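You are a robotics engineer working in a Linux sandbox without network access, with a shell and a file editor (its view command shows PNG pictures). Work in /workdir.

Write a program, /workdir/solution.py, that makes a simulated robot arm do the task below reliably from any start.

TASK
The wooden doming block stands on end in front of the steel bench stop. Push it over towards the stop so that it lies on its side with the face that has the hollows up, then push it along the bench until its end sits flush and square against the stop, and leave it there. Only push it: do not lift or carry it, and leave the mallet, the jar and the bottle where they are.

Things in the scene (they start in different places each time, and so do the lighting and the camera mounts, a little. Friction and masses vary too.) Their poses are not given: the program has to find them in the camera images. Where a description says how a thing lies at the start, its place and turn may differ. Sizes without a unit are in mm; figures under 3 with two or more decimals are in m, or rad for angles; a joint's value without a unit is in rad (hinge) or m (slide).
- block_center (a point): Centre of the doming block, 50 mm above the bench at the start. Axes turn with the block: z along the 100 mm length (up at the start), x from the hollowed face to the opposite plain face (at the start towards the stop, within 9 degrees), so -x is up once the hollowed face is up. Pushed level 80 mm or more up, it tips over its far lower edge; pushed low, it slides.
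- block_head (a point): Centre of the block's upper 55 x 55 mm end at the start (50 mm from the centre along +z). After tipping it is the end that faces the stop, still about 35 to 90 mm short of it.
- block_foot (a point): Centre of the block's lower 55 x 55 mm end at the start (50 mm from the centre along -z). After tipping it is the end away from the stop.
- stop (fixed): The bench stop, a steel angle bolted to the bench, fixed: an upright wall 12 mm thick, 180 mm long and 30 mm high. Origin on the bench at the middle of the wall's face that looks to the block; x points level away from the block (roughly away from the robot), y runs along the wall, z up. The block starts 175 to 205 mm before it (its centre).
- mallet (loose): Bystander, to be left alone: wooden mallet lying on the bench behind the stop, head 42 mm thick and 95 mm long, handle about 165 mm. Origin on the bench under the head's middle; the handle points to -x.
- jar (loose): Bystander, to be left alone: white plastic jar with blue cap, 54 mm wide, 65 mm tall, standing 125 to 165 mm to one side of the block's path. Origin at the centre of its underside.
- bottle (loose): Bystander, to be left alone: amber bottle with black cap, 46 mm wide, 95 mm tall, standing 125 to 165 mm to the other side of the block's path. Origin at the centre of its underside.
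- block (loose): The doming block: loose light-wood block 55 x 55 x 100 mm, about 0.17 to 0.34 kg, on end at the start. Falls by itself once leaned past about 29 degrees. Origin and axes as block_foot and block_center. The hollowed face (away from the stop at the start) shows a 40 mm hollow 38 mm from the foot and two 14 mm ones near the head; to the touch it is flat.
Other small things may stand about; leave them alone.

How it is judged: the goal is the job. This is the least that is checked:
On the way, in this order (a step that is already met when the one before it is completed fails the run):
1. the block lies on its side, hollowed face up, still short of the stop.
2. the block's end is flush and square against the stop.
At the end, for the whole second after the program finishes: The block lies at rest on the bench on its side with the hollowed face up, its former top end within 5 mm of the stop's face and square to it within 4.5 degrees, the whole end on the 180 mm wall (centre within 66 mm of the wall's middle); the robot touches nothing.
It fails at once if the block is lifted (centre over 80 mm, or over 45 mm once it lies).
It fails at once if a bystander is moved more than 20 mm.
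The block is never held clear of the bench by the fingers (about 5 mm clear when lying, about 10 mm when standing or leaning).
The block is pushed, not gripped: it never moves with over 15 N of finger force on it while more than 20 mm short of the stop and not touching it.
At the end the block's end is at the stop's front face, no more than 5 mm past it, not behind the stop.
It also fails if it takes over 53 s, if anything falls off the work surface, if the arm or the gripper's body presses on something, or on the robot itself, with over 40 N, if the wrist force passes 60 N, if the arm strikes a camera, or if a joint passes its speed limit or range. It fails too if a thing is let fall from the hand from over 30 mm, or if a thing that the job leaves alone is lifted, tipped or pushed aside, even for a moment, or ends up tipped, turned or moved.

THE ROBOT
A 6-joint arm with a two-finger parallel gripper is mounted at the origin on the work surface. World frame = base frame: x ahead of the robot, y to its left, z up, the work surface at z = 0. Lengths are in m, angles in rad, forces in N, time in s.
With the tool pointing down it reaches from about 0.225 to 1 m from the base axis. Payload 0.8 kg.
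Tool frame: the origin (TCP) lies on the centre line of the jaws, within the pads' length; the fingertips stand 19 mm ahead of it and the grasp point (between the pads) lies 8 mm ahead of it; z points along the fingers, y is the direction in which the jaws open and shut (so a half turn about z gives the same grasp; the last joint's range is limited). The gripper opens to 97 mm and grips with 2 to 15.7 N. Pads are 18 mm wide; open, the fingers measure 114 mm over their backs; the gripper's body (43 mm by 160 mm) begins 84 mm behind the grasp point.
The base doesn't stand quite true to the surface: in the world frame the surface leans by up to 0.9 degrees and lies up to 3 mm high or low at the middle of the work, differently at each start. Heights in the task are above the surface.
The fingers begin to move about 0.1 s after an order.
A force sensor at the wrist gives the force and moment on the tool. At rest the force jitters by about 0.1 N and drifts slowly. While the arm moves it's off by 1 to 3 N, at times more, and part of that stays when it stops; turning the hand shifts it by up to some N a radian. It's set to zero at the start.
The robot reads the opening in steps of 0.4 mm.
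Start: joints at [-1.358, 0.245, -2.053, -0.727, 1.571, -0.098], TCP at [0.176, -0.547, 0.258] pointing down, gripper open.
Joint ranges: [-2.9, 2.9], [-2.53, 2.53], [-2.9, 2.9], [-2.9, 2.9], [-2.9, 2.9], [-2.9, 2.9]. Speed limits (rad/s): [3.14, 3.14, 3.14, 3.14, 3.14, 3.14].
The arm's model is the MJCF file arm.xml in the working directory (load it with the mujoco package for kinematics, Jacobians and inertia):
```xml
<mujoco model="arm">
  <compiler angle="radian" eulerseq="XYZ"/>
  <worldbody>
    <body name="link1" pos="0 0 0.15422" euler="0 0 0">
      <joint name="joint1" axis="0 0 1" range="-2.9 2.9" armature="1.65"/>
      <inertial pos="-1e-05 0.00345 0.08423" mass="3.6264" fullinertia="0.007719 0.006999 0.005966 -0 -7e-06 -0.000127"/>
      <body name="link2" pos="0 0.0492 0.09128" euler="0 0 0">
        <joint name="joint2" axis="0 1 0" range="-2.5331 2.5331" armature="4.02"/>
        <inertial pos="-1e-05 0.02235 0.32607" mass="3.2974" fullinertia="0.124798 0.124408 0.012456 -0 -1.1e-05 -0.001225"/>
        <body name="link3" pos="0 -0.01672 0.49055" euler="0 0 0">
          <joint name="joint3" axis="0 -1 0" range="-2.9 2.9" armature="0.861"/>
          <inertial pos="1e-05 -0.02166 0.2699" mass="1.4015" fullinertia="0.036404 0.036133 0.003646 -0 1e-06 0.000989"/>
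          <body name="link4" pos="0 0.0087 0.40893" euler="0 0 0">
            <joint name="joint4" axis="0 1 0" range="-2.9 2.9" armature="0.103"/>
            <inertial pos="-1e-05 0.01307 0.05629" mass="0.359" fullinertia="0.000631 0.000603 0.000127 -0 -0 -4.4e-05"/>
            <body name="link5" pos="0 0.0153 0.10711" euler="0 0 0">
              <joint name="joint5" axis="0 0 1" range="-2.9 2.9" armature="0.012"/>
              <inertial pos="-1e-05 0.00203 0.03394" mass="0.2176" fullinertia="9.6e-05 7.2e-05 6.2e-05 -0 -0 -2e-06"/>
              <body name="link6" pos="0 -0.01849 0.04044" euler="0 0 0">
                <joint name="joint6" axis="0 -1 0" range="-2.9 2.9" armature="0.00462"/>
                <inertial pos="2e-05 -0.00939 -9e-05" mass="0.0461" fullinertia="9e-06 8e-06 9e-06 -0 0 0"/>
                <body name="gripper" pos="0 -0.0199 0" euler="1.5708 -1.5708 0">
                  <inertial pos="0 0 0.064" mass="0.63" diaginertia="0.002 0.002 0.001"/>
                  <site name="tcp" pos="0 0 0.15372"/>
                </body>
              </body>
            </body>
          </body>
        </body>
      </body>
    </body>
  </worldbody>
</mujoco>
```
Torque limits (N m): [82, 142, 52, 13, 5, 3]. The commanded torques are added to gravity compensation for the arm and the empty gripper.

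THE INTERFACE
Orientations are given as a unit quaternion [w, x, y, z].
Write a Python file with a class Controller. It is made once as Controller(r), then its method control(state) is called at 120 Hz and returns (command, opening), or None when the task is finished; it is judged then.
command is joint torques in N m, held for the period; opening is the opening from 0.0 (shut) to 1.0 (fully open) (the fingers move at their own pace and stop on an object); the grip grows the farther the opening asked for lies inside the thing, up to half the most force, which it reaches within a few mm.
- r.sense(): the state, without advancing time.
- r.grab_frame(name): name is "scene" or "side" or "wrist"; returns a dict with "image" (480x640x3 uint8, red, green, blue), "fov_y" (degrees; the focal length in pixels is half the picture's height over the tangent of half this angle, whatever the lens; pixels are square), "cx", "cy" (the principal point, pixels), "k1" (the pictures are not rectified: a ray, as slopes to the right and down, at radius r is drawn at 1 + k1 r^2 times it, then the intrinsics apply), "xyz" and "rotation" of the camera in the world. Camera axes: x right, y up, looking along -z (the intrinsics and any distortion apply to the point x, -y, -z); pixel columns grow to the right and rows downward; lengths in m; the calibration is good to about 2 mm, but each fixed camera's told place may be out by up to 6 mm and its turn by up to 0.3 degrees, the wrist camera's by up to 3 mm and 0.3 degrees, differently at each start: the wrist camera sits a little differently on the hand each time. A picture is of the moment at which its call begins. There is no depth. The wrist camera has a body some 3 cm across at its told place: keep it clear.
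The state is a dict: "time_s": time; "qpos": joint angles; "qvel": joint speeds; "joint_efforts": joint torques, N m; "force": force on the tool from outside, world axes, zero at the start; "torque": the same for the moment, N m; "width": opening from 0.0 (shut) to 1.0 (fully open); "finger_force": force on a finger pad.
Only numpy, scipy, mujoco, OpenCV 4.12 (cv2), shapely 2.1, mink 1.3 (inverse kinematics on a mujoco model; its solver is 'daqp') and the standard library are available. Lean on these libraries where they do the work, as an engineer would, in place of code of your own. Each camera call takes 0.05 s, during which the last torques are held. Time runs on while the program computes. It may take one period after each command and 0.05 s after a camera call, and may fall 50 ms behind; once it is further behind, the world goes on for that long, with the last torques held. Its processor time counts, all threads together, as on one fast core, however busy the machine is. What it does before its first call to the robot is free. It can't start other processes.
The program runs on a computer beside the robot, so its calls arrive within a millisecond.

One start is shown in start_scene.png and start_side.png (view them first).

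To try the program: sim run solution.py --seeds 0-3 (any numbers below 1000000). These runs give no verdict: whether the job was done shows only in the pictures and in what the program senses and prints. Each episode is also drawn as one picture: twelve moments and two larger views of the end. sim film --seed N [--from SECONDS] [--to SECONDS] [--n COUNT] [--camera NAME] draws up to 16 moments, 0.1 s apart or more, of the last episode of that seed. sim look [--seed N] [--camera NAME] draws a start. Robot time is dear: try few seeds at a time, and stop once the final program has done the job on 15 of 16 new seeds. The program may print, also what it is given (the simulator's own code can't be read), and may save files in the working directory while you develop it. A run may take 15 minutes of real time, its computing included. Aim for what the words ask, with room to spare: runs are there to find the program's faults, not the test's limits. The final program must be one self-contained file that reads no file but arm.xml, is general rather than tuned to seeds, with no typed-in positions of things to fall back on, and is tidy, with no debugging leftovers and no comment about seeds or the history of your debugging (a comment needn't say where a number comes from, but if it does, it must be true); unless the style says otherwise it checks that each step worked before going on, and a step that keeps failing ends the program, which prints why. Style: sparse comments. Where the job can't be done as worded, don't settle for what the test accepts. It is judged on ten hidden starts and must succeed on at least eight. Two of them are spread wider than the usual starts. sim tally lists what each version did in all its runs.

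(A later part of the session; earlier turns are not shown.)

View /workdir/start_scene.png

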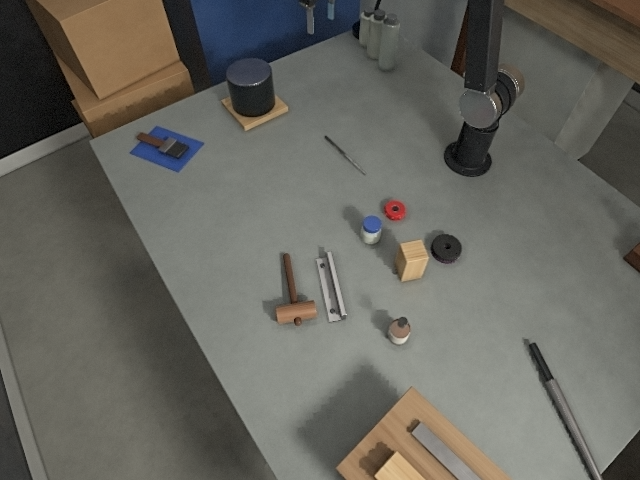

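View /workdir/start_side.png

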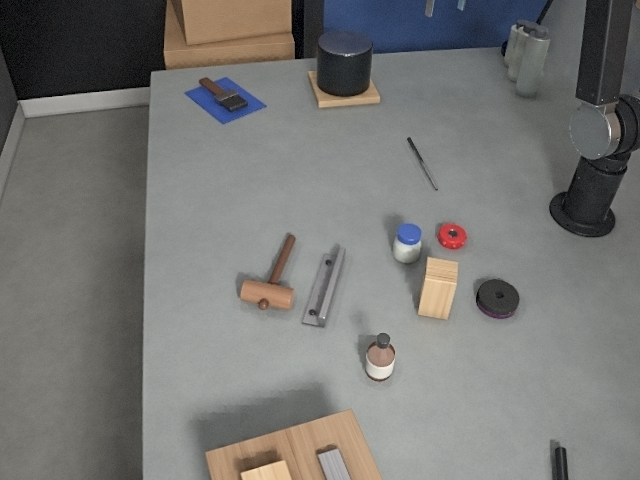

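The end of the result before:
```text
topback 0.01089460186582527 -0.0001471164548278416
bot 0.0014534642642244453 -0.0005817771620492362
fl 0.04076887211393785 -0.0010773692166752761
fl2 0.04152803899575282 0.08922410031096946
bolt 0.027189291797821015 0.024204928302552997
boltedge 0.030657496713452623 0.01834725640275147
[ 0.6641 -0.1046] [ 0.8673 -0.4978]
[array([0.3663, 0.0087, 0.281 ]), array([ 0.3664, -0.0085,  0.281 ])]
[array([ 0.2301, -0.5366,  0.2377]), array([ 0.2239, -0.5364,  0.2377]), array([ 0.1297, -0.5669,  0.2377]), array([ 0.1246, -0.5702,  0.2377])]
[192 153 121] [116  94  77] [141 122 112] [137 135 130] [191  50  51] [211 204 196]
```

```bash
cd /workdir; cat > solution.py <<'E'
"""Tip the doming block towards the bench stop, then push it flush against the stop.

Planar poses are (x, y, yaw) in the world frame; a block's yaw points towards the stop.
"""
import itertools

import cv2
import mink
import mujoco
import numpy as np
from scipy.interpolate import CubicSpline
from scipy.ndimage import map_coordinates
from scipy.optimize import least_squares, minimize
from scipy.spatial.transform import Rotation

cv2.setNumThreads(1)

DT = 1 / 120
TIME_LIMIT = 50.0
TRIES = 3

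SIDE, LENGTH = 0.055, 0.100
STANDING, LYING = (SIDE, SIDE, LENGTH), (LENGTH, SIDE, SIDE)
WALL_THICK, WALL_HALF, WALL_HIGH = 0.012, 0.090, 0.030
FLANGE_BACK, FLANGE_HIGH = 0.042, 0.005
BOLTS = np.array([[0.027, -0.065, 0.010], [0.027, 0.065, 0.010]])

FINGER_EDGE = np.array([0.009, 0.0, 0.019])  # leading edge of the fingertips, tool frame
FORK = 0.25  # opening at which both fingers bear on one face of the block
PUSH_TILT, LOOK_TILT = np.radians(6), np.radians(12)
TIP_HEIGHT, SLIDE_HEIGHT, CLEAR_HEIGHT = 0.086, 0.017, 0.135
STANDOFF = 0.016
SEAT_FORCE, BUMP_FORCE = 9.0, 12.0

TORQUE_LIMIT = np.array([82, 142, 52, 13, 5, 3.0])
JOINT_FRICTION = np.array([3.5, 7.5, 3.2, 0.7, 0.1, 0.2])
BANDWIDTH = np.array([28, 28, 28, 32, 36, 40.0])


class Failure(Exception):
    pass


def heading(yaw):
    return np.array([np.cos(yaw), np.sin(yaw)])


def wrap(angle, period=2 * np.pi):
    return (angle + period / 2) % period - period / 2


def to_world(pose, points):
    """Points (n, 3) given in the frame of each pose (..., 3), as (..., n, 3) world points."""
    x, y, yaw = np.moveaxis(np.asarray(pose)[..., None], -2, 0)
    c, s = np.cos(yaw), np.sin(yaw)
    a, b, z = np.asarray(points).T
    return np.stack(np.broadcast_arrays(x + c * a - s * b, y + s * a + c * b, z), -1)


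def ahead(pose, distance):
    return np.r_[pose[:2] + distance * heading(pose[2]), pose[2]]


def seating(block, stop):
    """Gap, offset along the wall and skew of the lying block's head."""
    d = ahead(block, LENGTH / 2)[:2] - stop[:2]
    return -d @ heading(stop[2]), d @ heading(stop[2] + np.pi / 2), wrap(block[2] - stop[2])


class View:
    """One undistorted picture with its camera model."""

    def __init__(self, frame):
        self.focal = frame["image"].shape[0] / 2 / np.tan(np.radians(frame["fov_y"]) / 2)
        self.centre = np.array([frame["cx"], frame["cy"]])
        self.origin = np.array(frame["xyz"])
        self.axes = Rotation.from_quat(np.roll(frame["rotation"], -1)).as_matrix() * [1, -1, -1]
        matrix = np.array([[self.focal, 0, frame["cx"]], [0, self.focal, frame["cy"]], [0, 0, 1]])
        self.image = cv2.undistort(frame["image"], matrix, np.array([frame["k1"], 0, 0, 0]))

        smooth = cv2.GaussianBlur(self.image.astype(np.float32), (0, 0), 0.8)
        red, green, blue = cv2.split(smooth)
        warmth = (red - blue) / (red + 1)
        yellowness = (green - blue) / np.maximum(red - blue, 1)
        bench = np.median(warmth[::4, ::4])
        wood = (warmth > 0.19 + 0.5 * bench) & (yellowness > 0.25) & (yellowness < 1) & (red > 40)
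        self.wood = cv2.morphologyEx(wood.astype(np.uint8), cv2.MORPH_OPEN, np.ones((3, 3)))
        contours, _ = cv2.findContours(self.wood, cv2.RETR_EXTERNAL, cv2.CHAIN_APPROX_NONE)
        self.blobs = [c[:, 0].astype(float) for c in contours if cv2.contourArea(c) > 300]
        cv2.drawContours(self.wood, contours, -1, 1, cv2.FILLED)
        self.shade = np.log(smooth.mean(axis=2) + 20)

    def project(self, points):
        local = (points - self.origin) @ self.axes
        return self.centre + self.focal * local[..., :2] / local[..., 2:]

    def on_plane(self, pixel, height):
        ray = self.axes @ np.r_[(pixel - self.centre) / self.focal, 1]
        return (self.origin + ray * (height - self.origin[2]) / ray[2])[:2]

    def sample(self, channel, points):
        pixels = self.project(points)
        return map_coordinates(channel, [pixels[..., 1], pixels[..., 0]], order=1, mode="nearest")

    def outline(self, pose, size):
        corners = np.array(list(itertools.product((-0.5, 0.5), (-0.5, 0.5), (0, 1)))) * size
        pixels = self.project(to_world(pose, corners))
        return pixels[cv2.convexHull(pixels.astype(np.float32), returnPoints=False)[:, 0]]

    def overlap(self, pose, size):
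        """Intersection over union of a box's silhouette and the wood around it."""
        box = np.zeros_like(self.wood)
        cv2.fillConvexPoly(box, np.round(self.outline(pose, size) * 16).astype(np.int32), 1, shift=4)
        wood = self.wood & cv2.dilate(box, np.ones((15, 15)))
        return np.count_nonzero(box & wood) / max(np.count_nonzero(box | wood), 1)

    def fit_box(self, blob, size, yaws):
        """Overlap and pose of the box on the bench whose silhouette best follows a blob's contour."""
        contour = blob[::max(1, len(blob) // 100)]

        def distances(pose):
            hull = self.outline(pose, size)
            edges = np.roll(hull, -1, axis=0) - hull
            normals = edges[:, ::-1] * [1, -1] / np.linalg.norm(edges, axis=1, keepdims=True)
            return (contour @ normals.T - (hull * normals).sum(axis=1)).max(axis=1)

        start = self.on_plane(blob.mean(axis=0), size[2] / 2)
        fits = [least_squares(distances, [*start, yaw], loss="cauchy", f_scale=2.0,
                              x_scale=[0.01, 0.01, 0.3], max_nfev=25) for yaw in yaws]
        pose = min(fits, key=lambda fit: fit.cost).x
        return self.overlap(pose, size), pose


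def locate_block(views):
    """Rough place of the standing block: the wooden blob that fits it in both fixed cameras."""
    best, place = 0.6, None
    for view, other in itertools.permutations(views):
        for blob in view.blobs:
            if 0.25 < np.linalg.norm(view.on_plane(blob.mean(axis=0), LENGTH / 2)) < 0.9:
                overlap, pose = view.fit_box(blob, STANDING, (0, np.pi / 4))
                score = (overlap + other.overlap(pose, STANDING)) / 2
                if score > best:
                    best, place = score, pose[:2]
    return place


def measure_block(view, near, yaw):
    """The block's size as it rests (STANDING or LYING) and its pose, or (None, None)."""
    best, found = 0.82, (None, None)
    for blob in view.blobs:
        if np.linalg.norm(view.on_plane(blob.mean(axis=0), SIDE) - near) > 0.11:
            continue
        for size, period in ((STANDING, np.pi / 2), (LYING, np.pi)):
            overlap, pose = view.fit_box(blob, size, yaw + period * np.arange(3) / 3)
            if overlap > best:
                best, found = overlap, (size, np.r_[pose[:2], yaw + wrap(pose[2] - yaw, period)])
    return found


class StopFinder:
    """Matches the stop's edges and its two dark bolts to a picture taken from above."""

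    def __init__(self, view):
        self.view = view
        self.dark = cv2.GaussianBlur(cv2.morphologyEx(view.shade, cv2.MORPH_BLACKHAT, np.ones((19, 19))),
                                     (0, 0), 2)
        self.plain = 1 - cv2.dilate(view.wood, np.ones((7, 7))).astype(np.float32)
        along = np.linspace(-0.9, 0.9, 12) * WALL_HALF
        lines = ((0, WALL_HIGH), (WALL_THICK, WALL_HIGH), (FLANGE_BACK, FLANGE_HIGH), (0, 0))
        edges = [[(x, y, z) for y in along] for x, z in lines]
        across = [(x, WALL_HIGH) for x in (0.003, 0.009)] + [(x, FLANGE_HIGH) for x in (0.026, 0.036)]
        edges += [[(x, y, z) for x, z in across] for y in (-WALL_HALF, WALL_HALF)]
        self.points = np.concatenate(edges)
        self.normals = np.repeat([[0.0012, 0, 0], [0, 0.0012, 0]], [48, 8], axis=0)

    def score(self, poses):
        view = self.view
        step = (view.sample(view.shade, to_world(poses, self.points + self.normals))
                - view.sample(view.shade, to_world(poses, self.points - self.normals)))
        step = np.tanh(step / 0.12) * view.sample(self.plain, to_world(poses, self.points))
        edges = np.abs(step.reshape(*step.shape[:-1], -1, 4).mean(axis=-1)).mean(axis=-1)
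        bolts = np.tanh(view.sample(self.dark, to_world(poses, BOLTS)) / 0.4).mean(axis=-1)
        return 0.7 * edges + 0.3 * bolts

    def refine(self, pose):
        simplex = pose + np.vstack([np.zeros(3), np.diag([0.002, 0.002, 0.015])])
        fit = minimize(lambda p: -self.score(p), pose, method="Nelder-Mead",
                       options=dict(initial_simplex=simplex, xatol=2e-4, fatol=1e-3, maxfev=90))
        return -fit.fun, fit.x

    def best_of(self, poses):
        seeds = poses[np.argsort(-self.score(poses))[:5]]
        score, pose = max(map(self.refine, seeds), key=lambda fit: fit[0])
        return pose if score > 0.35 else None

    def search(self, block):
        """Try every face of the standing block that looks away from the robot."""
        outward = np.arctan2(block[1], block[0])
        faces = [yaw for yaw in block[2] + np.arange(-1, 2) * np.pi / 2 if abs(yaw - outward) < 1.3]
        grid = np.mgrid[0.155:0.23:0.003, -0.072:0.073:0.008, 0:1].reshape(3, -1).T
        poses = [to_world([*block[:2], face + turn], grid) + [0, 0, face + turn]
                 for face in faces for turn in np.radians(np.arange(-16, 17, 2))]
        return self.best_of(np.concatenate(poses))

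    def track(self, stop):
        grid = np.mgrid[-0.006:0.0061:0.002, -0.006:0.0061:0.003, -0.03:0.031:0.015]
        return self.best_of(stop + grid.reshape(3, -1).T)


def tool_pose(point, yaw, tilt, offset=FINGER_EDGE):
    """TCP pose that puts a tool-frame offset at a point, the fingertips leading along yaw by tilt."""
    axes = Rotation.from_euler("ZYX", [yaw, -tilt, np.pi]).as_matrix()
    return mink.SE3.from_rotation_and_translation(mink.SO3.from_matrix(axes), point - axes @ offset)


def fingers_at(pose, height):
    return tool_pose(np.r_[pose[:2], height], pose[2], PUSH_TILT)


def smooth_step(u):
    return u ** 3 * (10 - 15 * u + 6 * u * u), 30 * (u * (1 - u)) ** 2, 60 * u * (1 - u) * (1 - 2 * u)


def steady(u):
    return u, 1.0, 0.0


class Arm:
    """Joint servo and the motions it follows; a motion is a generator stepped once a period."""

    def __init__(self, state):
        self.model = mujoco.MjModel.from_xml_path("arm.xml")
        self.data = mujoco.MjData(self.model)
        self.config = mink.Configuration(self.model)
        self.task = mink.FrameTask("tcp", "site", position_cost=1.0, orientation_cost=0.3)
        self.limits = [mink.ConfigurationLimit(self.model)]
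        self.state = state
        self.force = np.zeros(3)
        self.opening = 1.0
        self.parked = False
        self.integral = np.zeros(6)
        self.hold(state["qpos"])

    def hold(self, q):
        self.q, self.qd, self.qdd = np.array(q), np.zeros(6), np.zeros(6)

    def update(self, state):
        self.state = state
        self.force += 0.35 * (np.array(state["force"]) - self.force)

    def torque(self):
        if self.parked:
            return np.zeros(6)
        self.data.qpos[:], self.data.qvel[:] = self.state["qpos"], self.state["qvel"]
        mujoco.mj_forward(self.model, self.data)
        error = self.q - self.data.qpos
        self.integral = np.clip(self.integral + 3 * error * DT, -0.01, 0.01)
        accel = self.qdd + BANDWIDTH ** 2 * (error + self.integral) + 1.6 * BANDWIDTH * (self.qd - self.data.qvel)
        torque = np.zeros(6)
        mujoco.mj_mulM(self.model, self.data, torque, accel)
        torque += JOINT_FRICTION * np.tanh((self.qd + 5 * error) / 0.01)
        return np.clip(torque, -TORQUE_LIMIT, TORQUE_LIMIT)

    def tcp(self):
        self.config.update(self.q)
        return self.config.get_transform_frame_to_world("tcp", "site")

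    def solve(self, pose, q):
        self.config.update(q)
        self.task.set_target(pose)
        for _ in range(60):
            if np.abs(self.task.compute_error(self.config)).max() < 2e-5:
                return self.config.q.copy()
            step = mink.solve_ik(self.config, [self.task], 1.0, "daqp", damping=1e-6, limits=self.limits)
            self.config.integrate_inplace(step / max(1, np.abs(step).max() / 0.3), 1.0)
        raise Failure(f"cannot reach {pose.translation().round(3)}")

    def wait(self, seconds):
        for _ in range(round(seconds / DT)):
            yield

    def park(self):
        """Come to rest and leave the arm to gravity compensation and friction, safe for long computing."""
        yield from self.wait(0.2)
        self.parked = True
        self.integral[:] = 0
        yield from self.wait(0.1)
        self.hold(self.state["qpos"])

    def follow(self, joints, seconds, limit=BUMP_FORCE, law=smooth_step):
        """Run through joint waypoints; returns False if a force over the limit cut the motion short."""
        spline = CubicSpline(np.linspace(0, 1, len(joints)), joints)
        seconds = max(seconds, 1.1 * np.abs(np.diff(joints, axis=0)).sum(axis=0).max())
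        yield
        self.parked = False
        start, rest_force, u = self.state["time_s"], self.force.copy(), 0.0
        while u < 1:
            if np.linalg.norm(self.force - rest_force) > limit:
                self.hold(self.state["qpos"])
                return False
            u = min(1.0, (self.state["time_s"] - start) / seconds)
            s, ds, dds = law(u)
            self.q = spline(s)
            self.qd = spline(s, 1) * ds / seconds
            self.qdd = (spline(s, 2) * ds ** 2 + spline(s, 1) * dds) / seconds ** 2
            yield
        self.hold(joints[-1])
        return True

    def trace(self, poses, seconds, **options):
        """Move from the present pose through evenly spaced poses."""
        joints = [self.q]
        for pose in poses:
            joints.append(self.solve(pose, joints[-1]))
            yield
        return (yield from self.follow(joints, seconds, **options))

    def line(self, goal, seconds, **options):
        start = self.tcp()
        poses = [mink.SE3.from_rotation_and_translation(
            start.rotation().interpolate(goal.rotation(), u),
            start.translation() + u * (goal.translation() - start.translation()))
            for u in np.linspace(0, 1, 6)[1:]]
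        return (yield from self.trace(poses, seconds, **options))

    def shift(self, vector, seconds, **options):
        return (yield from self.line(mink.SE3.from_translation(np.array(vector)) @ self.tcp(), seconds, **options))

    def swing(self, goal, seconds):
        """Joint-space move, for use well above the bench."""
        x, y, _ = goal.translation()
        target = self.solve(goal, np.r_[np.arctan2(y, x), self.q[1:]])
        if not (yield from self.follow([self.q, target], seconds, limit=25.0)):
            raise Failure("the hand met something on its way")


class Controller:
    def __init__(self, r):
        self.robot = r
        self.arm = Arm(r.sense())
        self.camera_offset = None
        self.job = self.run()

    def control(self, state):
        self.arm.update(state)
        try:
            if state["time_s"] > TIME_LIMIT:
                raise Failure("out of time")
            next(self.job)
        except StopIteration:
            return None
        except Failure as reason:
            print("Gave up:", reason)
            return None
        return self.arm.torque(), self.arm.opening

    def run(self):
        block, stop = yield from self.survey()

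        for _ in range(TRIES):
            yield from self.tip(block)
            size, block, stop = yield from self.inspect(ahead(block, (SIDE + LENGTH) / 2), stop)
            if size == LYING:
                break
        else:
            raise Failure("the block does not tip over")

        for _ in range(TRIES):
            if size != LYING or abs(seating(block, stop)[2]) > np.radians(40):
                raise Failure("the block does not lie with its head towards the stop")
            pressed = yield from self.slide(block, stop)
            size, block, stop = yield from self.inspect(ahead(block, seating(block, stop)[0]), stop)
            gap, offset, skew = seating(block, stop)
            report = f"gap {gap * 1000:.1f} mm, {offset * 1000:.0f} mm off centre, skew {np.degrees(skew):.1f} deg"
            if size == LYING and pressed and abs(gap) < 0.004 and abs(skew) < np.radians(2.5):
                if abs(offset) > WALL_HALF - SIDE / 2:
                    raise Failure("the block overhangs the end of the stop: " + report)
                print("Done:", report)
                return
        raise Failure("the block does not seat against the stop: " + report)

    def picture(self, name):
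        view = View(self.robot.grab_frame(name))
        yield
        return view

    def look_down(self, pose, height, seconds):
        self.arm.opening = 1.0
        goal = tool_pose(np.r_[pose[:2], height], pose[2], LOOK_TILT, self.camera_offset)
        yield from self.arm.swing(goal, seconds)
        yield from self.arm.park()
        return (yield from self.picture("wrist"))

    def survey(self):
        """Find the standing block and the stop."""
        yield from self.arm.park()
        self.camera_offset = self.arm.tcp().inverse().apply(np.array(self.robot.grab_frame("wrist")["xyz"]))
        for _ in range(TRIES):
            place = locate_block([(yield from self.picture("scene")), (yield from self.picture("side"))])
            if place is not None:
                break
        else:
            raise Failure("the fixed cameras do not show the block")

        outward = np.arctan2(place[1], place[0])
        for forward, height in ((0.07, 0.44), (0.12, 0.47), (0.02, 0.47)):
            view = yield from self.look_down(ahead(np.r_[place, outward], forward), height, 2.0)
            size, block = measure_block(view, place, outward)
            stop = StopFinder(view).search(block) if size == STANDING else None
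            if stop is not None:
                block[2] = stop[2] + wrap(block[2] - stop[2], np.pi / 2)
                return block, stop
        raise Failure("the wrist camera does not show both the standing block and the stop")

    def inspect(self, expected, stop):
        """Measure the block and the stop again, in one picture."""
        for forward, height in ((0.03, 0.37), (-0.02, 0.40), (0.06, 0.42)):
            view = yield from self.look_down(ahead(expected, forward), height, 1.2)
            size, block = measure_block(view, expected[:2], stop[2])
            seen = StopFinder(view).track(stop)
            if size is not None and seen is not None:
                return size, block, seen
        raise Failure("lost sight of the block or the stop")

    def reach_behind(self, face, height):
        """Lower the fingertips to just short of a face; returns False if they met something."""
        start = ahead(face, -STANDOFF)
        self.arm.opening = FORK
        yield from self.arm.swing(fingers_at(start, CLEAR_HEIGHT), 1.4)
        return (yield from self.arm.line(fingers_at(start, height), 0.6 + 8 * (CLEAR_HEIGHT - height), limit=8.0))

    def withdraw(self, yaw):
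        yield from self.arm.shift([*(-0.012 * heading(yaw)), 0], 0.5, limit=np.inf)
        rise = CLEAR_HEIGHT + FINGER_EDGE[2] - self.arm.tcp().translation()[2]
        yield from self.arm.shift([0, 0, rise], 0.9, limit=np.inf)

    def tip(self, block):
        """Push high on the hollowed face, along the arc it takes about the block's far lower edge."""
        face, pivot = ahead(block, -SIDE / 2), ahead(block, SIDE / 2)
        arc = [fingers_at(ahead(pivot, TIP_HEIGHT * np.sin(lean) - SIDE * np.cos(lean)),
                          TIP_HEIGHT * np.cos(lean) + SIDE * np.sin(lean))
               for lean in np.radians(np.linspace(0, 40, 9)[1:])]
        if (yield from self.reach_behind(face, TIP_HEIGHT)):
            if (yield from self.arm.line(fingers_at(face, TIP_HEIGHT), 0.8)):
                yield from self.arm.trace(arc, 2.4)
        yield from self.withdraw(block[2])

    def slide(self, block, stop):
        """Push low on the foot, steering the block square; returns True if it was pressed home."""
        gap, _, skew = seating(block, stop)
        travel, steps = max(gap - 0.008, 0.0), 8
        pose, path = block.copy(), []
        for _ in range(steps):
            pose = ahead(pose, travel / steps) - [0, 0, np.clip(skew, -8 * travel, 8 * travel) / steps]
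            path.append(fingers_at(ahead(pose, -LENGTH / 2), SLIDE_HEIGHT))

        foot, pressed = ahead(block, -LENGTH / 2), False
        if (yield from self.reach_behind(foot, SLIDE_HEIGHT)):
            pressed = not (yield from self.arm.line(fingers_at(foot, SLIDE_HEIGHT), 0.9, limit=SEAT_FORCE))
            if not pressed:
                pressed = not (yield from self.arm.trace(path, 0.4 + travel / 0.03, limit=SEAT_FORCE))
            if not pressed:
                beyond = ahead(np.r_[ahead(pose, -LENGTH / 2)[:2], stop[2]], 0.025)
                pressed = not (yield from self.arm.line(fingers_at(beyond, SLIDE_HEIGHT), 3.0,
                                                        limit=SEAT_FORCE, law=steady))
        yield from self.withdraw(stop[2])
        return pressed
E
cat > tail.py <<'E'

# ---- dev logging
import pickle, time
_C=Controller
class _R:
    def __init__(s,r): s.r=r; s.fr=[]
    def sense(s): return s.r.sense()
    def grab_frame(s,n):
        f=s.r.grab_frame(n); s.fr.append(dict(f,name=n)); return f
def _wrap(o,n,show):
    f=getattr(o,n) if not isinstance(o,dict) else o[n]
    def g(*a,**k):
        t=time.process_time(); r=f(*a,**k); print(n,show(a,r),'%.2fs'%(time.process_time()-t)); return r
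    setattr(o,n,g) if not isinstance(o,dict) else o.__setitem__(n,g)
np.set_printoptions(precision=4,suppress=True)
_wrap(globals(),'locate_block',lambda a,r:r)
_wrap(globals(),'measure_block',lambda a,r:(r,r[0] and round(a[0].overlap(r[1],r[0]),3)))
_wrap(StopFinder,'best_of',lambda a,r:(r,r is not None and round(float(a[0].score(r)),3)))
class Controller(_C):
    def __init__(s,r):
        s.log=[]; super().__init__(_R(r))
    def slide(s,b,st):
        print('slide from',np.array(seating(b,st))*[1e3,1e3,57.3]); r=yield from super().slide(b,st); print('pressed',r); return r
    def control(s,st):
        o=super().control(st)
        if o is None:
            n='data/r_%d.pkl'%(time.time()*1000); print(n); pickle.dump((s.robot.fr,s.log),open(n,'wb'))
        else: s.log.append(np.r_[st['time_s'],s.arm.q,st['qpos'],st['qvel'],o[0],st['force'],st['width'],st['finger_force']])
        return o
E
cat > t0.py <<'E'
from solution import *
import pickle,glob,time
fr,_=pickle.load(open(glob.glob('data/p_*')[0],'rb'))
V=[View(f) for f in fr]
t=time.time();p=locate_block(V[:2]);print(p,time.time()-t)
s,b=measure_block(V[4],p,0);print(s,b,V[4].overlap(b,s),time.time()-t)
F=StopFinder(V[4]);st=F.search(b);print(st,time.time()-t, st is not None and F.score(st))
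cv2.imwrite('o.png',np.hstack([V[i].wood*255 for i in(0,1,4)]))
A=Arm(dict(qpos=fr[0]['q']))
for P,y in (([.6,.1,.44],.2),([.75,-.2,.37],-.8),([.45,.2,.37],1)):
  g=tool_pose(np.array(P),y,LOOK_TILT,np.array([.0726,.023,-.134]));t=time.time();print(A.solve(g,np.r_[np.arctan2(P[1],P[0]),A.q[1:]]),g.rotation().as_matrix()[:,2],time.time()-t)
E
python t0.py
```

View /workdir/o.png

```text
[0.55604057 0.07885298] 0.11724424362182617
(0.055, 0.055, 0.1) [ 0.56175479  0.08346539 -0.45798736] 0.978388625592417 0.15133047103881836
[ 0.70742833 -0.02739912 -0.52538565] 0.4652423858642578 0.6563618
[ 0.0955909   0.1597277  -2.16048639 -0.95776894  1.59246435 -0.10214424] [ 0.2037673   0.04130568 -0.9781476 ] 0.0009012222290039062
[-0.25232612  0.57453568 -1.72359221 -0.90684382  1.46232041  0.53789848] [ 0.14485347 -0.14914672 -0.9781476 ] 0.0004899501800537109
[ 0.21609515  0.08400215 -2.48876301 -1.15137497  1.71812074 -0.77286293] [ 0.11233517  0.17495166 -0.9781476 ] 0.00036597251892089844
```

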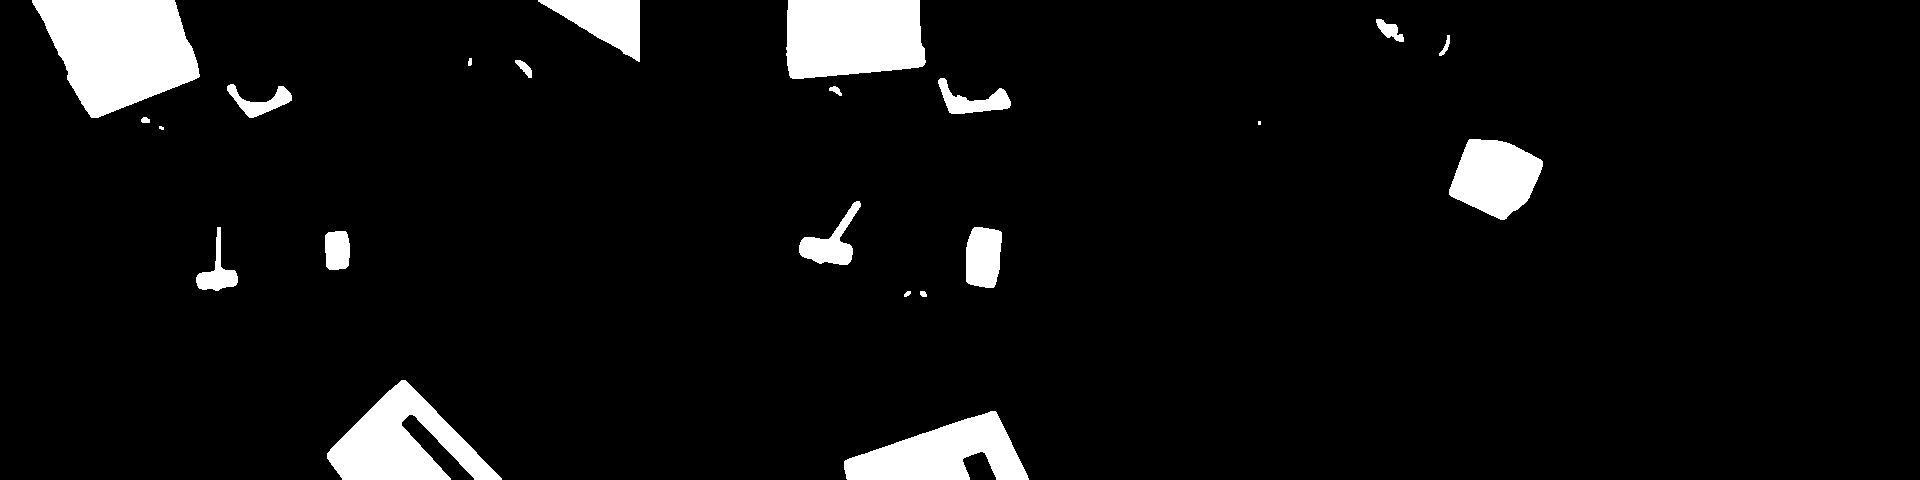

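```bash
cd /workdir; cat solution.py tail.py > dev.py; sim run dev.py --seeds 0
```

```text
seed 0: ran (24.1 s, 0.66 s of it while the program computed)
  peaks (forces smoothed over 0.04 s; joint_speed as a share of its limit): {'wrist_N': 9.82, 'joint_speed': 0.43}
  printed:
    locate_block [0.5634 0.0825] 0.11s
    measure_block (((0.055, 0.055, 0.1), array([ 0.5609,  0.0807, -0.4733])), np.float64(0.974)) 0.03s
    best_of (array([ 0.7075, -0.0278, -0.5317]), 0.91) 0.30s
    measure_block (((0.1, 0.055, 0.055), array([ 0.6318,  0.0473, -0.4626])), np.float64(0.949)) 0.04s
    best_of (array([ 0.7079, -0.0272, -0.53  ]), 0.912) 0.04s
    slide from [53.4335 29.2328  3.8627]
    pressed True
    measure_block (((0.1, 0.055, 0.055), array([ 0.6785,  0.0221, -0.5368])), np.float64(0.94)) 0.04s
    best_of (array([ 0.7076, -0.0273, -0.5166]), 0.756) 0.04s
    Done: gap -0.3 mm, 28 mm off centre, skew -1.2 deg
    data/r_1799224289513.pkl
seed 0 drawn, picture: /workdir/pics/film_2_0.png
1 run
```

View /workdir/pics/film_2_0.png

```bash
cd /workdir; cat > an.py <<'E'
from solution import *
import pickle,sys
np.set_printoptions(precision=2,suppress=True,linewidth=200)
fr,log=pickle.load(open(sys.argv[1],'rb')); L=np.array(log)
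m=mujoco.MjModel.from_xml_path('arm.xml');d=mujoco.MjData(m)
def fk(q): d.qpos[:]=q; mujoco.mj_kinematics(m,d); return d.site_xpos[0]+d.site_xmat[0].reshape(3,3)@FINGER_EDGE
for i in range(0,len(L)-24,24):
    l=L[i];print('%.2f'%l[0],fk(l[7:13])*1e3,'err',(fk(l[1:7])-fk(l[7:13]))*1e3,(l[4:7]-l[10:13])*1e3,'F',l[25:28],'%.2f %.1f'%(l[28],l[29]),'jit',np.abs(np.diff(L[i:i+24,19:25],axis=0)).mean(0))
E
python an.py data/r_1799224289513.pkl; sim film --seed 0 --from 8 --to 11.5 --n 12 --camera side
```

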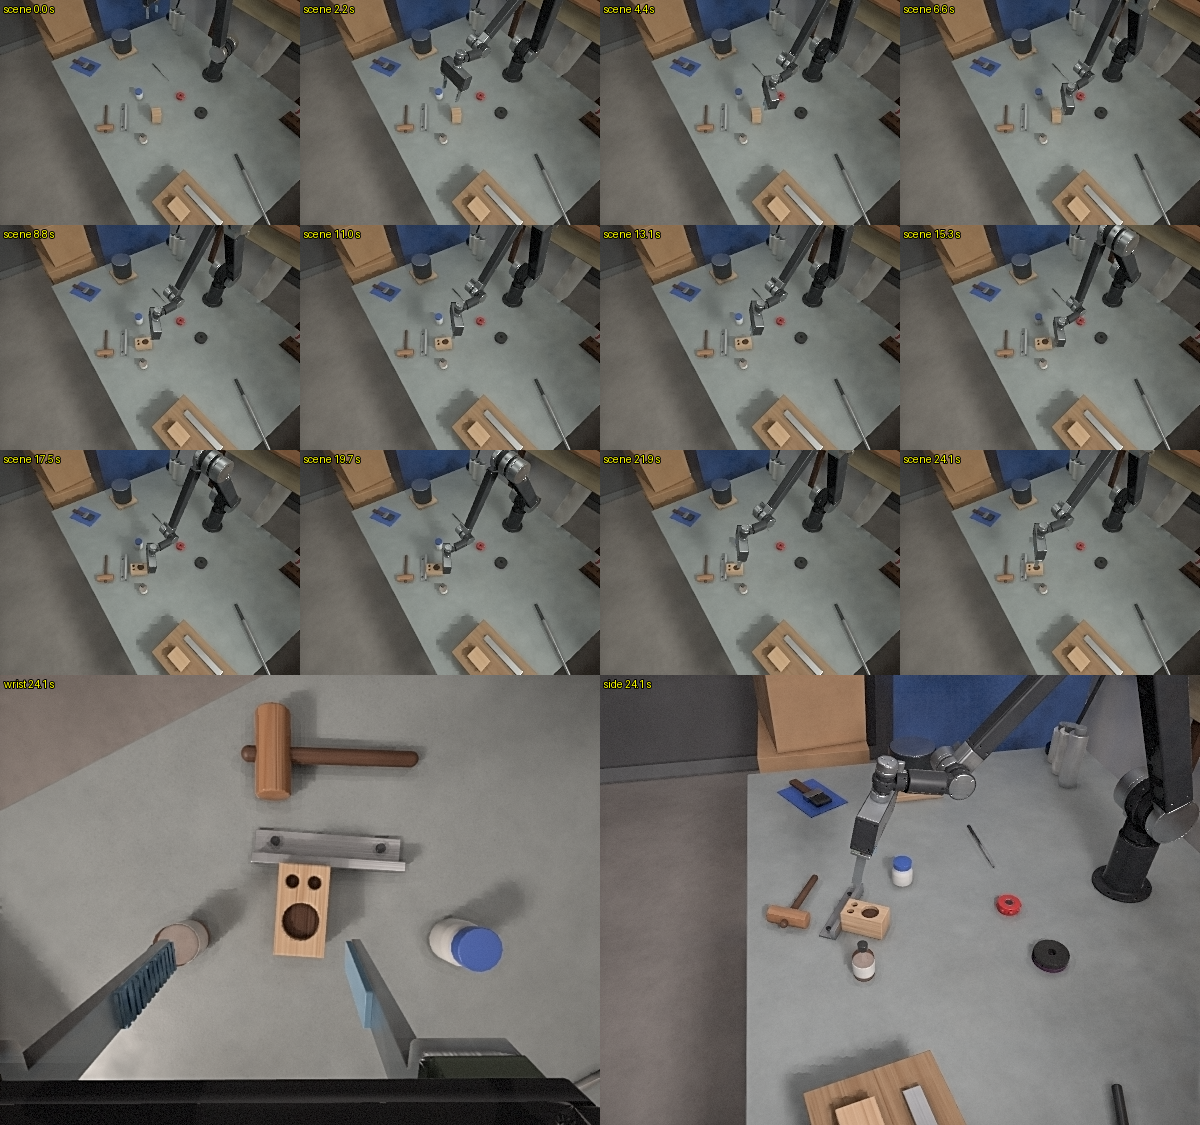

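```text
0.00 [ 178.48 -555.51  237.72] err [0. 0. 0.] [0. 0. 0.] F [0. 0. 0.] 1.00 0.0 jit [0.24 0.48 0.1  0.02 0.   0.  ]
0.20 [ 178.49 -555.49  237.71] err [-0.01 -0.02  0.02] [-0.   -0.   -0.02] F [-0.22 -0.03 -0.15] 1.00 0.0 jit [0.3  0.12 0.05 0.01 0.   0.  ]
0.68 [ 178.57 -555.47  237.7 ] err [0.31 0.08 0.02] [-0.08  0.06  0.02] F [-0.88 -0.06  0.18] 1.00 0.0 jit [0.25 0.57 0.16 0.05 0.01 0.01]
0.88 [ 194.95 -550.74  238.27] err [0.43 0.29 0.17] [-0.91  0.32  0.83] F [-1.05 -0.43 -0.79] 1.00 0.0 jit [0.19 0.64 0.17 0.02 0.01 0.  ]
1.07 [ 249.92 -530.3   240.83] err [0.7  0.44 0.09] [-0.44  1.22  3.56] F [-1.29  1.38  0.22] 1.00 0.0 jit [0.23 0.43 0.19 0.03 0.01 0.  ]
1.27 [ 342.9  -479.78  245.43] err [1.   0.7  0.04] [-0.3   2.77  0.92] F [-2.25 -0.72 -0.28] 1.00 0.0 jit [0.22 0.64 0.13 0.02 0.01 0.  ]
1.48 [ 451.86 -386.24  251.83] err [ 0.47  0.67 -0.04] [-0.12  1.07  0.26] F [-0.46 -0.05  0.62] 1.00 0.0 jit [0.27 0.4  0.16 0.03 0.01 0.  ]
1.68 [ 542.64 -254.33  259.13] err [ 0.17  0.48 -0.07] [-0.06  0.55  0.16] F [-1.22 -1.87 -0.4 ] 1.00 0.0 jit [0.29 0.51 0.14 0.02 0.01 0.  ]
1.88 [ 593.21 -111.1   266.16] err [0.08 0.2  0.01] [-0.1   0.72  0.1 ] F [-0.46 -0.67 -0.06] 1.00 0.0 jit [0.32 0.39 0.11 0.02 0.01 0.  ]
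2.08 [606.68   8.61 271.91] err [ 0.04 -0.07  0.02] [0.03 1.23 0.16] F [-1.97 -0.26 -0.86] 1.00 0.0 jit [0.2  0.63 0.16 0.03 0.   0.  ]
2.27 [603.13  82.37 275.49] err [-0.03 -0.25  0.02] [0.04 1.83 0.91] F [-1.26  0.38  0.27] 1.00 0.0 jit [0.19 0.56 0.21 0.03 0.   0.  ]
2.48 [599.75 109.38 276.82] err [-0.24 -0.3   0.02] [-0.17  2.27  1.81] F [-2.72 -0.59 -0.72] 1.00 0.0 jit [0.32 0.51 0.1  0.02 0.01 0.  ]
2.67 [599.42 111.36 276.83] err [-0.21 -0.35  0.11] [-0.61  1.24  1.91] F [-2.1  -1.3  -0.63] 1.00 0.0 jit [0.16 0.78 0.24 0.03 0.02 0.01]
2.88 [599.43 111.36 276.98] err [-0.22 -0.36 -0.04] [-0.61  1.22  1.9 ] F [-2.02 -1.5  -0.53] 1.00 0.0 jit [0.19 0.76 0.27 0.05 0.01 0.01]
3.50 [598.81 111.28 275.66] err [ 0.04 -0.   -0.42] [-1.62 -0.71  5.27] F [-1.88 -0.86 -0.57] 0.96 0.0 jit [0.29 0.52 0.17 0.03 0.01 0.  ]
3.70 [593.58 111.78 260.48] err [ 0.13 -1.16 -0.14] [-1.24 -7.19  6.15] F [-2.14 -1.6   0.28] 0.67 0.0 jit [0.2  0.57 0.19 0.03 0.01 0.  ]
3.90 [580.93 109.75 229.33] err [ 0.04 -0.82 -0.16] [-1.05 -4.5   7.12] F [-1.62 -1.51 -1.64] 0.37 0.0 jit [0.17 0.42 0.19 0.04 0.   0.  ]
4.10 [561.38 106.64 191.28] err [-0.02 -0.41 -0.13] [-0.65 -2.31  6.15] F [-1.35 -1.42 -0.24] 0.25 0.0 jit [0.22 0.56 0.15 0.03 0.01 0.  ]
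4.30 [540.52 103.44 158.86] err [-0.   -0.21 -0.01] [-0.15 -1.03  4.11] F [-1.43 -0.79 -0.04] 0.25 0.0 jit [0.2  0.39 0.13 0.02 0.01 0.  ]
4.50 [526.29 101.13 140.11] err [ 0.05 -0.01  0.03] [ 0.43 -0.27 -0.87] F [-1.57 -0.26 -0.87] 0.25 0.0 jit [0.22 0.62 0.12 0.03 0.   0.01]
4.70 [522.19 100.37 135.09] err [-0.01  0.12 -0.04] [ 0.25 -1.01 -3.76] F [-2.   -0.16 -0.31] 0.25 0.0 jit [0.21 0.75 0.21 0.07 0.   0.01]
4.90 [522.23 100.37 134.81] err [-0.09  0.12 -0.14] [-0.29 -1.02 -3.48] F [-1.59 -0.3  -0.18] 0.25 0.0 jit [0.25 0.43 0.18 0.02 0.01 0.  ]
5.10 [522.01 100.35 127.25] err [0.13 0.14 0.14] [ 0.14 -1.02 -3.47] F [-2.43 -0.14 -0.84] 0.25 0.0 jit [0.19 0.53 0.14 0.02 0.   0.  ]
5.30 [522.   100.34 110.86] err [0.13 0.14 0.04] [-0.21 -1.02 -3.48] F [-0.86 -0.57 -0.64] 0.25 0.0 jit [0.28 0.53 0.16 0.03 0.01 0.  ]
5.50 [522.03 100.55  94.12] err [ 0.11 -0.07  0.05] [-0.03 -1.03 -3.47] F [-2.16 -0.71 -0.46] 0.25 0.0 jit [0.24 0.52 0.11 0.03 0.   0.  ]
5.70 [522.48 100.6   86.52] err [-0.34 -0.12 -0.09] [ 0.12 -1.02 -3.48] F [-1.69 -0.36 -0.3 ] 0.25 0.0 jit [0.19 0.57 0.12 0.04 0.   0.  ]
5.90 [522.52 100.6   86.15] err [-0.37 -0.12 -0.15] [-0.12 -1.02 -3.49] F [-1.44 -0.28 -0.13] 0.25 0.0 jit [0.48 0.56 0.32 0.05 0.01 0.  ]
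6.10 [523.7  100.77  85.98] err [ 0.6  -1.4   0.02] [ 2.69 -0.84  0.83] F [-1.52  0.74 -0.1 ] 0.25 0.0 jit [0.21 0.49 0.15 0.02 0.   0.  ]
6.30 [530.01  97.19  85.92] err [ 0.34 -0.93  0.09] [ 1.68 -0.13  0.96] F [-2.16 -0.74 -0.28] 0.25 0.0 jit [0.24 0.48 0.15 0.03 0.   0.  ]
6.50 [535.34  93.99  86.05] err [ 0.12 -0.34 -0.04] [0.75 0.4  0.1 ] F [-2.03 -0.24 -0.25] 0.25 0.0 jit [0.21 0.45 0.17 0.02 0.   0.  ]
6.70 [536.21  93.53  86.25] err [ 0.17 -0.35 -0.25] [ 0.93  0.5  -0.96] F [-1.67 -0.01 -0.16] 0.25 0.0 jit [0.26 0.57 0.14 0.02 0.   0.  ]
6.90 [536.19  93.5   86.24] err [ 0.28 -0.37 -0.16] [ 1.25  0.45 -1.08] F [-2.06  0.15  0.16] 0.25 0.0 jit [0.24 0.67 0.2  0.04 0.   0.  ]
7.10 [537.67  92.42  86.5 ] err [-0.06  0.13  0.37] [-0.27  0.61 -2.4 ] F [-1.82  0.16 -0.02] 0.25 0.0 jit [0.23 0.47 0.16 0.02 0.01 0.  ]
7.30 [540.68  90.73  88.27] err [0.02 0.25 0.66] [-0.01  0.8   1.64] F [-2.    0.17 -0.52] 0.25 0.3 jit [0.21 0.59 0.12 0.02 0.   0.  ]
7.50 [546.06  87.89  91.72] err [0.02 0.33 0.35] [-0.09  1.36  1.95] F [-1.83  0.27 -0.26] 0.25 0.2 jit [0.21 0.69 0.12 0.02 0.   0.  ]
7.70 [553.76  83.95  95.56] err [-0.14  0.41  0.1 ] [0.42 2.07 1.2 ] F [-2.01  0.73 -0.47] 0.25 0.3 jit [0.29 0.66 0.13 0.02 0.01 0.  ]
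7.90 [562.8   79.09  98.91] err [-0.1   0.62 -0.04] [0.29 3.03 0.26] F [-1.67  0.83  0.27] 0.25 0.1 jit [0.22 0.65 0.17 0.03 0.   0.  ]
8.10 [572.38  73.9  101.69] err [-0.03  0.86 -0.65] [-0.58  4.   -0.22] F [-1.45  0.26  0.43] 0.25 0.1 jit [0.22 0.64 0.22 0.03 0.   0.  ]
8.30 [581.45  69.1  102.38] err [-0.06  1.04 -0.4 ] [-0.3   4.87 -0.29] F [-1.34 -0.5  -0.03] 0.25 0.0 jit [0.24 0.52 0.12 0.03 0.01 0.  ]
8.50 [588.8   65.25 102.22] err [-0.04  1.1  -0.21] [-0.25  5.52 -0.09] F [-1.42 -0.   -0.27] 0.25 0.0 jit [0.27 0.39 0.12 0.02 0.01 0.  ]
8.70 [593.84  62.81 101.77] err [-0.04  0.97 -0.13] [-0.12  4.82 -0.32] F [-1.7  -0.52 -0.16] 0.25 0.0 jit [0.34 0.4  0.11 0.03 0.01 0.  ]
8.90 [596.48  62.13 101.58] err [-0.12  0.33 -0.25] [ 0.57  2.43 -1.39] F [-1.65 -0.41 -0.42] 0.25 0.0 jit [0.18 0.52 0.12 0.02 0.   0.  ]
9.10 [596.84  61.99 101.59] err [ 0.18  0.14 -0.36] [ 1.16  2.48 -1.99] F [-1.86 -0.15 -0.24] 0.25 0.0 jit [0.39 0.73 0.37 0.06 0.   0.01]
9.30 [596.85  62.02 101.61] err [-0.2   0.3  -0.38] [ 0.67  2.32 -1.62] F [-1.81 -0.65 -0.3 ] 0.25 0.0 jit [0.37 0.86 0.15 0.05 0.01 0.01]
9.50 [590.55  64.56 100.24] err [-0.18  0.97  0.99] [-2.9   0.12  4.43] F [-1.91 -0.31 -0.35] 0.25 0.0 jit [0.3  0.44 0.12 0.02 0.01 0.  ]
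9.70 [586.47  67.11 100.63] err [-0.12  0.48  0.61] [-1.62 -0.25  8.37] F [-1.79 -0.61 -0.37] 0.25 0.0 jit [0.19 0.61 0.17 0.08 0.   0.  ]
9.90 [586.78  67.08 101.96] err [-0.43  0.51  0.02] [ 0.34 -0.26  3.04] F [-2.15 -0.15 -0.57] 0.25 0.0 jit [0.18 0.57 0.29 0.02 0.   0.  ]
10.10 [586.16  67.2  109.89] err [0.19 0.39 0.14] [ 1.92 -0.27  2.99] F [-1.1   0.02 -0.28] 0.25 0.0 jit [0.21 0.48 0.11 0.02 0.   0.  ]
10.30 [586.32  67.34 123.91] err [0.03 0.25 0.07] [ 1.02 -0.26  3.01] F [-1.34 -0.7   0.23] 0.25 0.0 jit [0.14 0.62 0.17 0.02 0.   0.  ]
10.50 [586.3   67.32 134.14] err [0.04 0.27 0.03] [ 0.33 -0.26  3.  ] F [-1.39 -0.18  0.33] 0.25 0.0 jit [0.31 0.66 0.09 0.03 0.01 0.  ]
10.70 [586.04  67.5  135.82] err [0.3  0.09 0.23] [ 0.52 -0.25  1.31] F [-1.33 -0.22 -0.13] 0.25 0.0 jit [0.23 0.75 0.18 0.05 0.01 0.  ]
10.90 [588.76  68.16 138.69] err [-0.11 -0.65 -0.07] [-0.25 -2.39  1.47] F [-1.14 -0.46 -0.47] 0.37 0.0 jit [0.32 0.7  0.18 0.03 0.02 0.01]
11.10 [598.88  69.99 150.49] err [ 0.11 -2.83  0.12] [ -0.04 -12.02   0.55] F [-1.79 -1.38 -1.04] 0.67 0.0 jit [0.19 0.43 0.2  0.03 0.01 0.01]
11.30 [614.99  68.73 170.8 ] err [ 0.08 -2.08  0.11] [ 0.17 -8.78  0.08] F [-2.44 -1.19  0.28] 0.96 0.0 jit [0.21 0.71 0.17 0.03 0.   0.  ]
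11.50 [630.01  67.24 191.75] err [ 0.03 -1.02  0.07] [ 0.   -4.24  1.23] F [-1.61 -0.56 -2.29] 1.00 0.0 jit [0.25 0.52 0.1  0.03 0.01 0.  ]
11.70 [638.44  66.3  204.52] err [-0.06 -0.31 -0.02] [-0.19 -2.27  1.91] F [-1.69 -0.8  -0.11] 1.00 0.0 jit [0.21 0.48 0.15 0.03 0.01 0.  ]
11.90 [639.95  66.02 206.69] err [-0.03 -0.07  0.23] [ 0.41 -1.93  2.03] F [-1.2  -0.29 -0.67] 1.00 0.0 jit [0.19 0.47 0.15 0.02 0.   0.  ]
12.10 [639.95  66.01 206.68] err [-0.03 -0.06  0.24] [ 0.4  -1.93  2.04] F [-1.38 -0.36 -0.74] 1.00 0.0 jit [0.29 0.52 0.2  0.03 0.02 0.01]
12.43 [639.96  66.02 206.68] err [-0.1   0.03 -0.12] [-0.17  0.09 -0.02] F [-1.22 -0.08 -0.84] 1.00 0.0 jit [0.23 0.79 0.2  0.04 0.01 0.  ]
12.62 [636.5   65.82 202.65] err [ 0.05  0.84 -0.31] [-1.38  2.83  0.24] F [-1.5  -0.06 -0.25] 0.78 0.0 jit [0.32 0.45 0.15 0.03 0.01 0.  ]
12.82 [626.33  67.28 189.97] err [-0.07  1.22 -0.23] [-0.86  4.32  0.98] F [-1.48 -0.29 -0.28] 0.48 0.0 jit [0.25 0.55 0.13 0.03 0.01 0.  ]
13.03 [610.12  70.62 171.54] err [-0.09  0.6  -0.15] [-0.52  2.27  2.1 ] F [-1.03 -1.55 -0.36] 0.26 0.0 jit [0.21 0.42 0.15 0.01 0.01 0.  ]
13.22 [592.41  73.67 153.27] err [-0.03  0.28 -0.04] [-0.22  0.96  3.27] F [-1.81 -0.61 -0.32] 0.25 0.0 jit [0.21 0.52 0.15 0.02 0.   0.  ]
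13.43 [578.97  75.72 140.54] err [-0.01  0.18 -0.  ] [0.09 0.15 4.12] F [-1.56  0.63  0.37] 0.25 0.0 jit [0.16 0.53 0.13 0.01 0.   0.  ]
13.62 [573.18  76.37 135.5 ] err [ 0.05  0.33 -0.1 ] [0.03 0.08 1.67] F [-1.85 -0.37 -0.59] 0.25 0.0 jit [0.15 0.44 0.15 0.03 0.   0.  ]
13.82 [572.87  76.35 135.3 ] err [-0.1   0.41 -0.3 ] [-0.54  0.39  1.69] F [-1.45 -0.44 -0.21] 0.25 0.0 jit [0.22 0.9  0.22 0.04 0.   0.  ]
14.03 [572.89  76.56 132.26] err [-0.12  0.2   0.13] [0.4  0.4  1.71] F [-2.11 -0.48 -0.07] 0.25 0.0 jit [0.27 0.52 0.13 0.02 0.   0.  ]
14.22 [572.64  76.54 120.08] err [0.13 0.22 0.1 ] [0.07 0.4  1.7 ] F [-1.33  0.29 -0.14] 0.25 0.0 jit [0.19 0.45 0.12 0.02 0.   0.  ]
14.43 [572.69  76.54  97.66] err [0.09 0.22 0.  ] [-0.31  0.39  1.7 ] F [-2.01 -0.28 -0.51] 0.25 0.0 jit [0.19 0.39 0.16 0.02 0.   0.  ]
14.62 [572.73  76.55  69.65] err [ 0.04  0.21 -0.04] [-0.29  0.39  1.71] F [-1.82 -0.79 -0.39] 0.25 0.0 jit [0.3  0.58 0.19 0.02 0.   0.  ]
14.82 [572.98  76.76  43.31] err [-0.21 -0.   -0.1 ] [-0.16  0.38  1.7 ] F [-2.52  0.1   0.01] 0.25 0.0 jit [0.24 0.44 0.19 0.03 0.   0.  ]
15.03 [572.12  76.7   24.71] err [0.66 0.06 0.26] [0.78 0.38 1.71] F [-2.19 -0.63 -0.8 ] 0.25 0.0 jit [0.21 0.4  0.11 0.02 0.   0.  ]
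15.22 [572.28  76.71  17.34] err [0.49 0.05 0.24] [0.83 0.4  1.71] F [-1.71 -0.16  0.01] 0.25 0.0 jit [0.2  0.46 0.14 0.04 0.   0.  ]
15.43 [572.19  76.72  16.82] err [0.58 0.04 0.19] [0.34 0.39 1.72] F [-1.44 -0.44  0.08] 0.25 0.0 jit [0.34 0.63 0.15 0.05 0.   0.01]
15.62 [574.66  76.87  17.7 ] err [-0.67 -0.72 -0.69] [1.99 0.5  0.47] F [-0.81 -0.18 -0.04] 0.25 0.0 jit [0.33 0.52 0.19 0.02 0.01 0.  ]
15.82 [578.95  74.7   17.2 ] err [-0.26 -0.91 -0.2 ] [ 1.2   0.93 -4.27] F [-1.55  0.09 -0.35] 0.25 0.0 jit [0.21 0.55 0.12 0.03 0.   0.  ]
16.02 [584.37  71.16  17.09] err [-0.09 -0.14 -0.09] [ 0.57  1.45 -9.78] F [-1.39 -0.67 -0.1 ] 0.25 0.0 jit [0.27 0.45 0.13 0.02 0.01 0.  ]
16.23 [587.05  69.7   17.34] err [-0.09 -0.02 -0.34] [ 0.52  1.68 -4.26] F [-1.29 -0.24 -0.25] 0.25 0.0 jit [0.22 0.4  0.12 0.02 0.   0.  ]
16.43 [587.03  69.72  17.33] err [ 0.06 -0.1  -0.33] [ 0.72  1.68 -3.09] F [-1.85 -0.13 -0.11] 0.25 0.0 jit [0.29 0.59 0.21 0.03 0.01 0.  ]
16.62 [587.66  69.19  17.14] err [ 0.    0.19 -0.13] [ 0.    1.63 -2.51] F [-1.82  0.05 -0.49] 0.25 0.0 jit [0.33 0.74 0.18 0.03 0.01 0.01]
16.82 [589.94  68.6   16.68] err [ 0.37 -0.28  0.33] [-0.78 -1.59 -0.19] F [-3.76  1.26  2.19] 0.25 1.3 jit [0.51 0.67 0.2  0.03 0.01 0.  ]
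17.02 [595.29  66.44  16.64] err [ 0.21 -0.29  0.38] [-0.25 -1.97  4.32] F [-4.06  0.7   2.43] 0.25 1.2 jit [0.36 0.5  0.09 0.02 0.01 0.  ]
17.23 [602.63  63.45  16.68] err [ 0.11 -0.39  0.34] [-0.34 -2.5   6.2 ] F [-2.72  0.19 -0.23] 0.25 0.7 jit [0.2  0.52 0.12 0.02 0.   0.  ]
17.43 [610.74  60.    16.73] err [ 0.08 -0.51  0.29] [-0.53 -3.07  1.94] F [-2.79  0.29 -1.38] 0.25 0.4 jit [0.28 0.62 0.13 0.02 0.01 0.  ]
17.62 [618.3   56.67  16.79] err [ 0.09 -0.63  0.22] [-0.4  -3.65  0.87] F [-2.24  0.93 -1.78] 0.25 0.4 jit [0.2  0.53 0.2  0.03 0.   0.  ]
17.82 [624.19  54.05  16.9 ] err [ 0.04 -0.76  0.12] [-0.21 -4.1   0.49] F [-1.91  0.32 -0.69] 0.25 0.4 jit [0.28 0.48 0.1  0.02 0.01 0.  ]
18.02 [627.65  52.69  17.09] err [-0.03 -1.02 -0.07] [-0.27 -4.37  1.03] F [-2.17  0.27 -0.62] 0.25 0.4 jit [0.25 0.52 0.14 0.02 0.01 0.  ]
18.23 [628.55  52.4   17.26] err [ 0.14 -1.26 -0.24] [ 0.73 -4.42  1.8 ] F [-2.01  0.07 -0.65] 0.25 0.4 jit [0.39 0.78 0.3  0.05 0.01 0.01]
18.43 [628.98  52.06  17.12] err [ 0.11 -1.14 -0.11] [ 0.52 -4.65  1.51] F [-3.9   1.39  2.08] 0.25 1.2 jit [0.19 0.68 0.12 0.02 0.   0.01]
18.62 [630.73  50.95  17.15] err [-0.2  -0.88 -0.14] [ 0.17 -4.42  0.06] F [-2.99  1.07  0.33] 0.25 0.8 jit [0.37 0.57 0.15 0.02 0.01 0.  ]
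18.82 [632.08  50.15  17.11] err [-0.12 -0.92 -0.1 ] [ 0.33 -4.38 -1.35] F [-3.5   1.63  1.44] 0.25 1.1 jit [0.29 0.43 0.13 0.03 0.01 0.  ]
19.02 [633.48  49.29  17.08] err [-0.07 -0.9  -0.07] [ 0.22 -4.28 -2.76] F [-3.54  0.91  1.59] 0.25 1.2 jit [0.28 0.56 0.2  0.03 0.01 0.  ]
19.23 [634.9   48.36  17.03] err [-0.05 -0.82 -0.02] [ 0.17 -4.14 -4.16] F [-3.46  1.35  1.97] 0.25 1.2 jit [0.2  0.5  0.11 0.02 0.   0.  ]
19.43 [636.27  47.52  16.98] err [ 0.01 -0.82  0.03] [ 0.07 -4.04 -5.57] F [-3.53  1.35  1.4 ] 0.25 1.2 jit [0.6  0.6  0.39 0.05 0.02 0.01]
19.62 [637.06  47.04  16.76] err [-0.   -0.    0.02] [-0.04 -0.05 -0.01] F [-8.35  3.8   6.44] 0.25 4.1 jit [0.54 1.04 0.29 0.06 0.01 0.01]
19.82 [635.49  46.94  16.02] err [-0.36  1.23  0.76] [-1.84  0.7   1.91] F [-1.58 -0.52 -0.47] 0.25 0.0 jit [0.29 0.73 0.18 0.04 0.01 0.  ]
20.02 [628.46  51.58  16.02] err [-0.29  0.66  0.77] [-0.81  0.04  6.99] F [-1.66 -0.14 -0.16] 0.25 0.0 jit [0.23 0.46 0.15 0.03 0.   0.  ]
20.23 [626.89  52.55  16.17] err [-0.18  0.55  0.61] [-0.63 -0.09  2.74] F [-1.48  0.08 -0.15] 0.25 0.0 jit [0.18 0.68 0.16 0.08 0.   0.  ]
20.43 [627.16  52.56  26.02] err [-0.45  0.55 -0.12] [ 2.15 -0.09  2.74] F [-1.37  0.16 -0.82] 0.25 0.0 jit [0.23 0.66 0.37 0.03 0.   0.  ]
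20.62 [626.84  52.82  63.97] err [-0.14  0.28  0.11] [ 2.13 -0.1   2.74] F [-0.75 -0.96 -1.53] 0.25 0.0 jit [0.19 0.58 0.12 0.02 0.   0.  ]
20.82 [626.58  52.82 110.82] err [0.13 0.28 0.17] [ 1.16 -0.09  2.74] F [-2.4  -0.59  0.09] 0.25 0.0 jit [0.19 0.59 0.11 0.02 0.   0.  ]
21.02 [626.48  52.82 134.62] err [0.22 0.28 0.02] [-0.32 -0.07  2.75] F [-1.8   0.1   0.29] 0.25 0.0 jit [0.25 0.68 0.22 0.06 0.   0.01]
21.23 [626.39  53.04 135.93] err [0.47 0.05 0.23] [-0.2  -0.18  0.97] F [-1.45 -0.41 -0.42] 0.25 0.0 jit [0.27 0.63 0.12 0.04 0.01 0.01]
21.43 [632.21  52.56 141.47] err [ 0.07 -0.18 -0.06] [-0.42 -1.1  -5.38] F [-1.32  0.63 -0.56] 0.47 0.0 jit [0.25 0.39 0.14 0.02 0.01 0.01]
21.62 [647.13  50.65 156.71] err [ 0.16 -0.27 -0.01] [-0.1  -0.61 -9.37] F [-1.08  0.13 -0.55] 0.77 0.0 jit [0.22 0.62 0.14 0.03 0.   0.  ]
21.82 [666.51  48.12 178.26] err [ 0.13 -0.47  0.01] [ 0.01  0.08 -4.72] F [-0.02 -0.17 -0.71] 0.99 0.0 jit [0.19 0.52 0.15 0.02 0.   0.  ]
22.02 [682.12  45.91 197.39] err [ 0.04 -0.57 -0.1 ] [-0.03  1.08 -1.92] F [-1.82  0.2  -0.02] 1.00 0.0 jit [0.24 0.62 0.16 0.02 0.   0.  ]
22.23 [689.03  45.01 206.19] err [-0.05 -0.72  0.  ] [-0.08  1.   -0.36] F [-1.45 -0.12 -0.4 ] 1.00 0.0 jit [0.24 0.47 0.18 0.03 0.01 0.  ]
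22.43 [689.55  45.01 206.71] err [-0.02 -0.82  0.22] [ 0.51  0.57 -0.98] F [-1.46  0.09 -0.33] 1.00 0.0 jit [0.46 0.59 0.09 0.03 0.01 0.01]
picture: /workdir/pics/part_0_0.png
```

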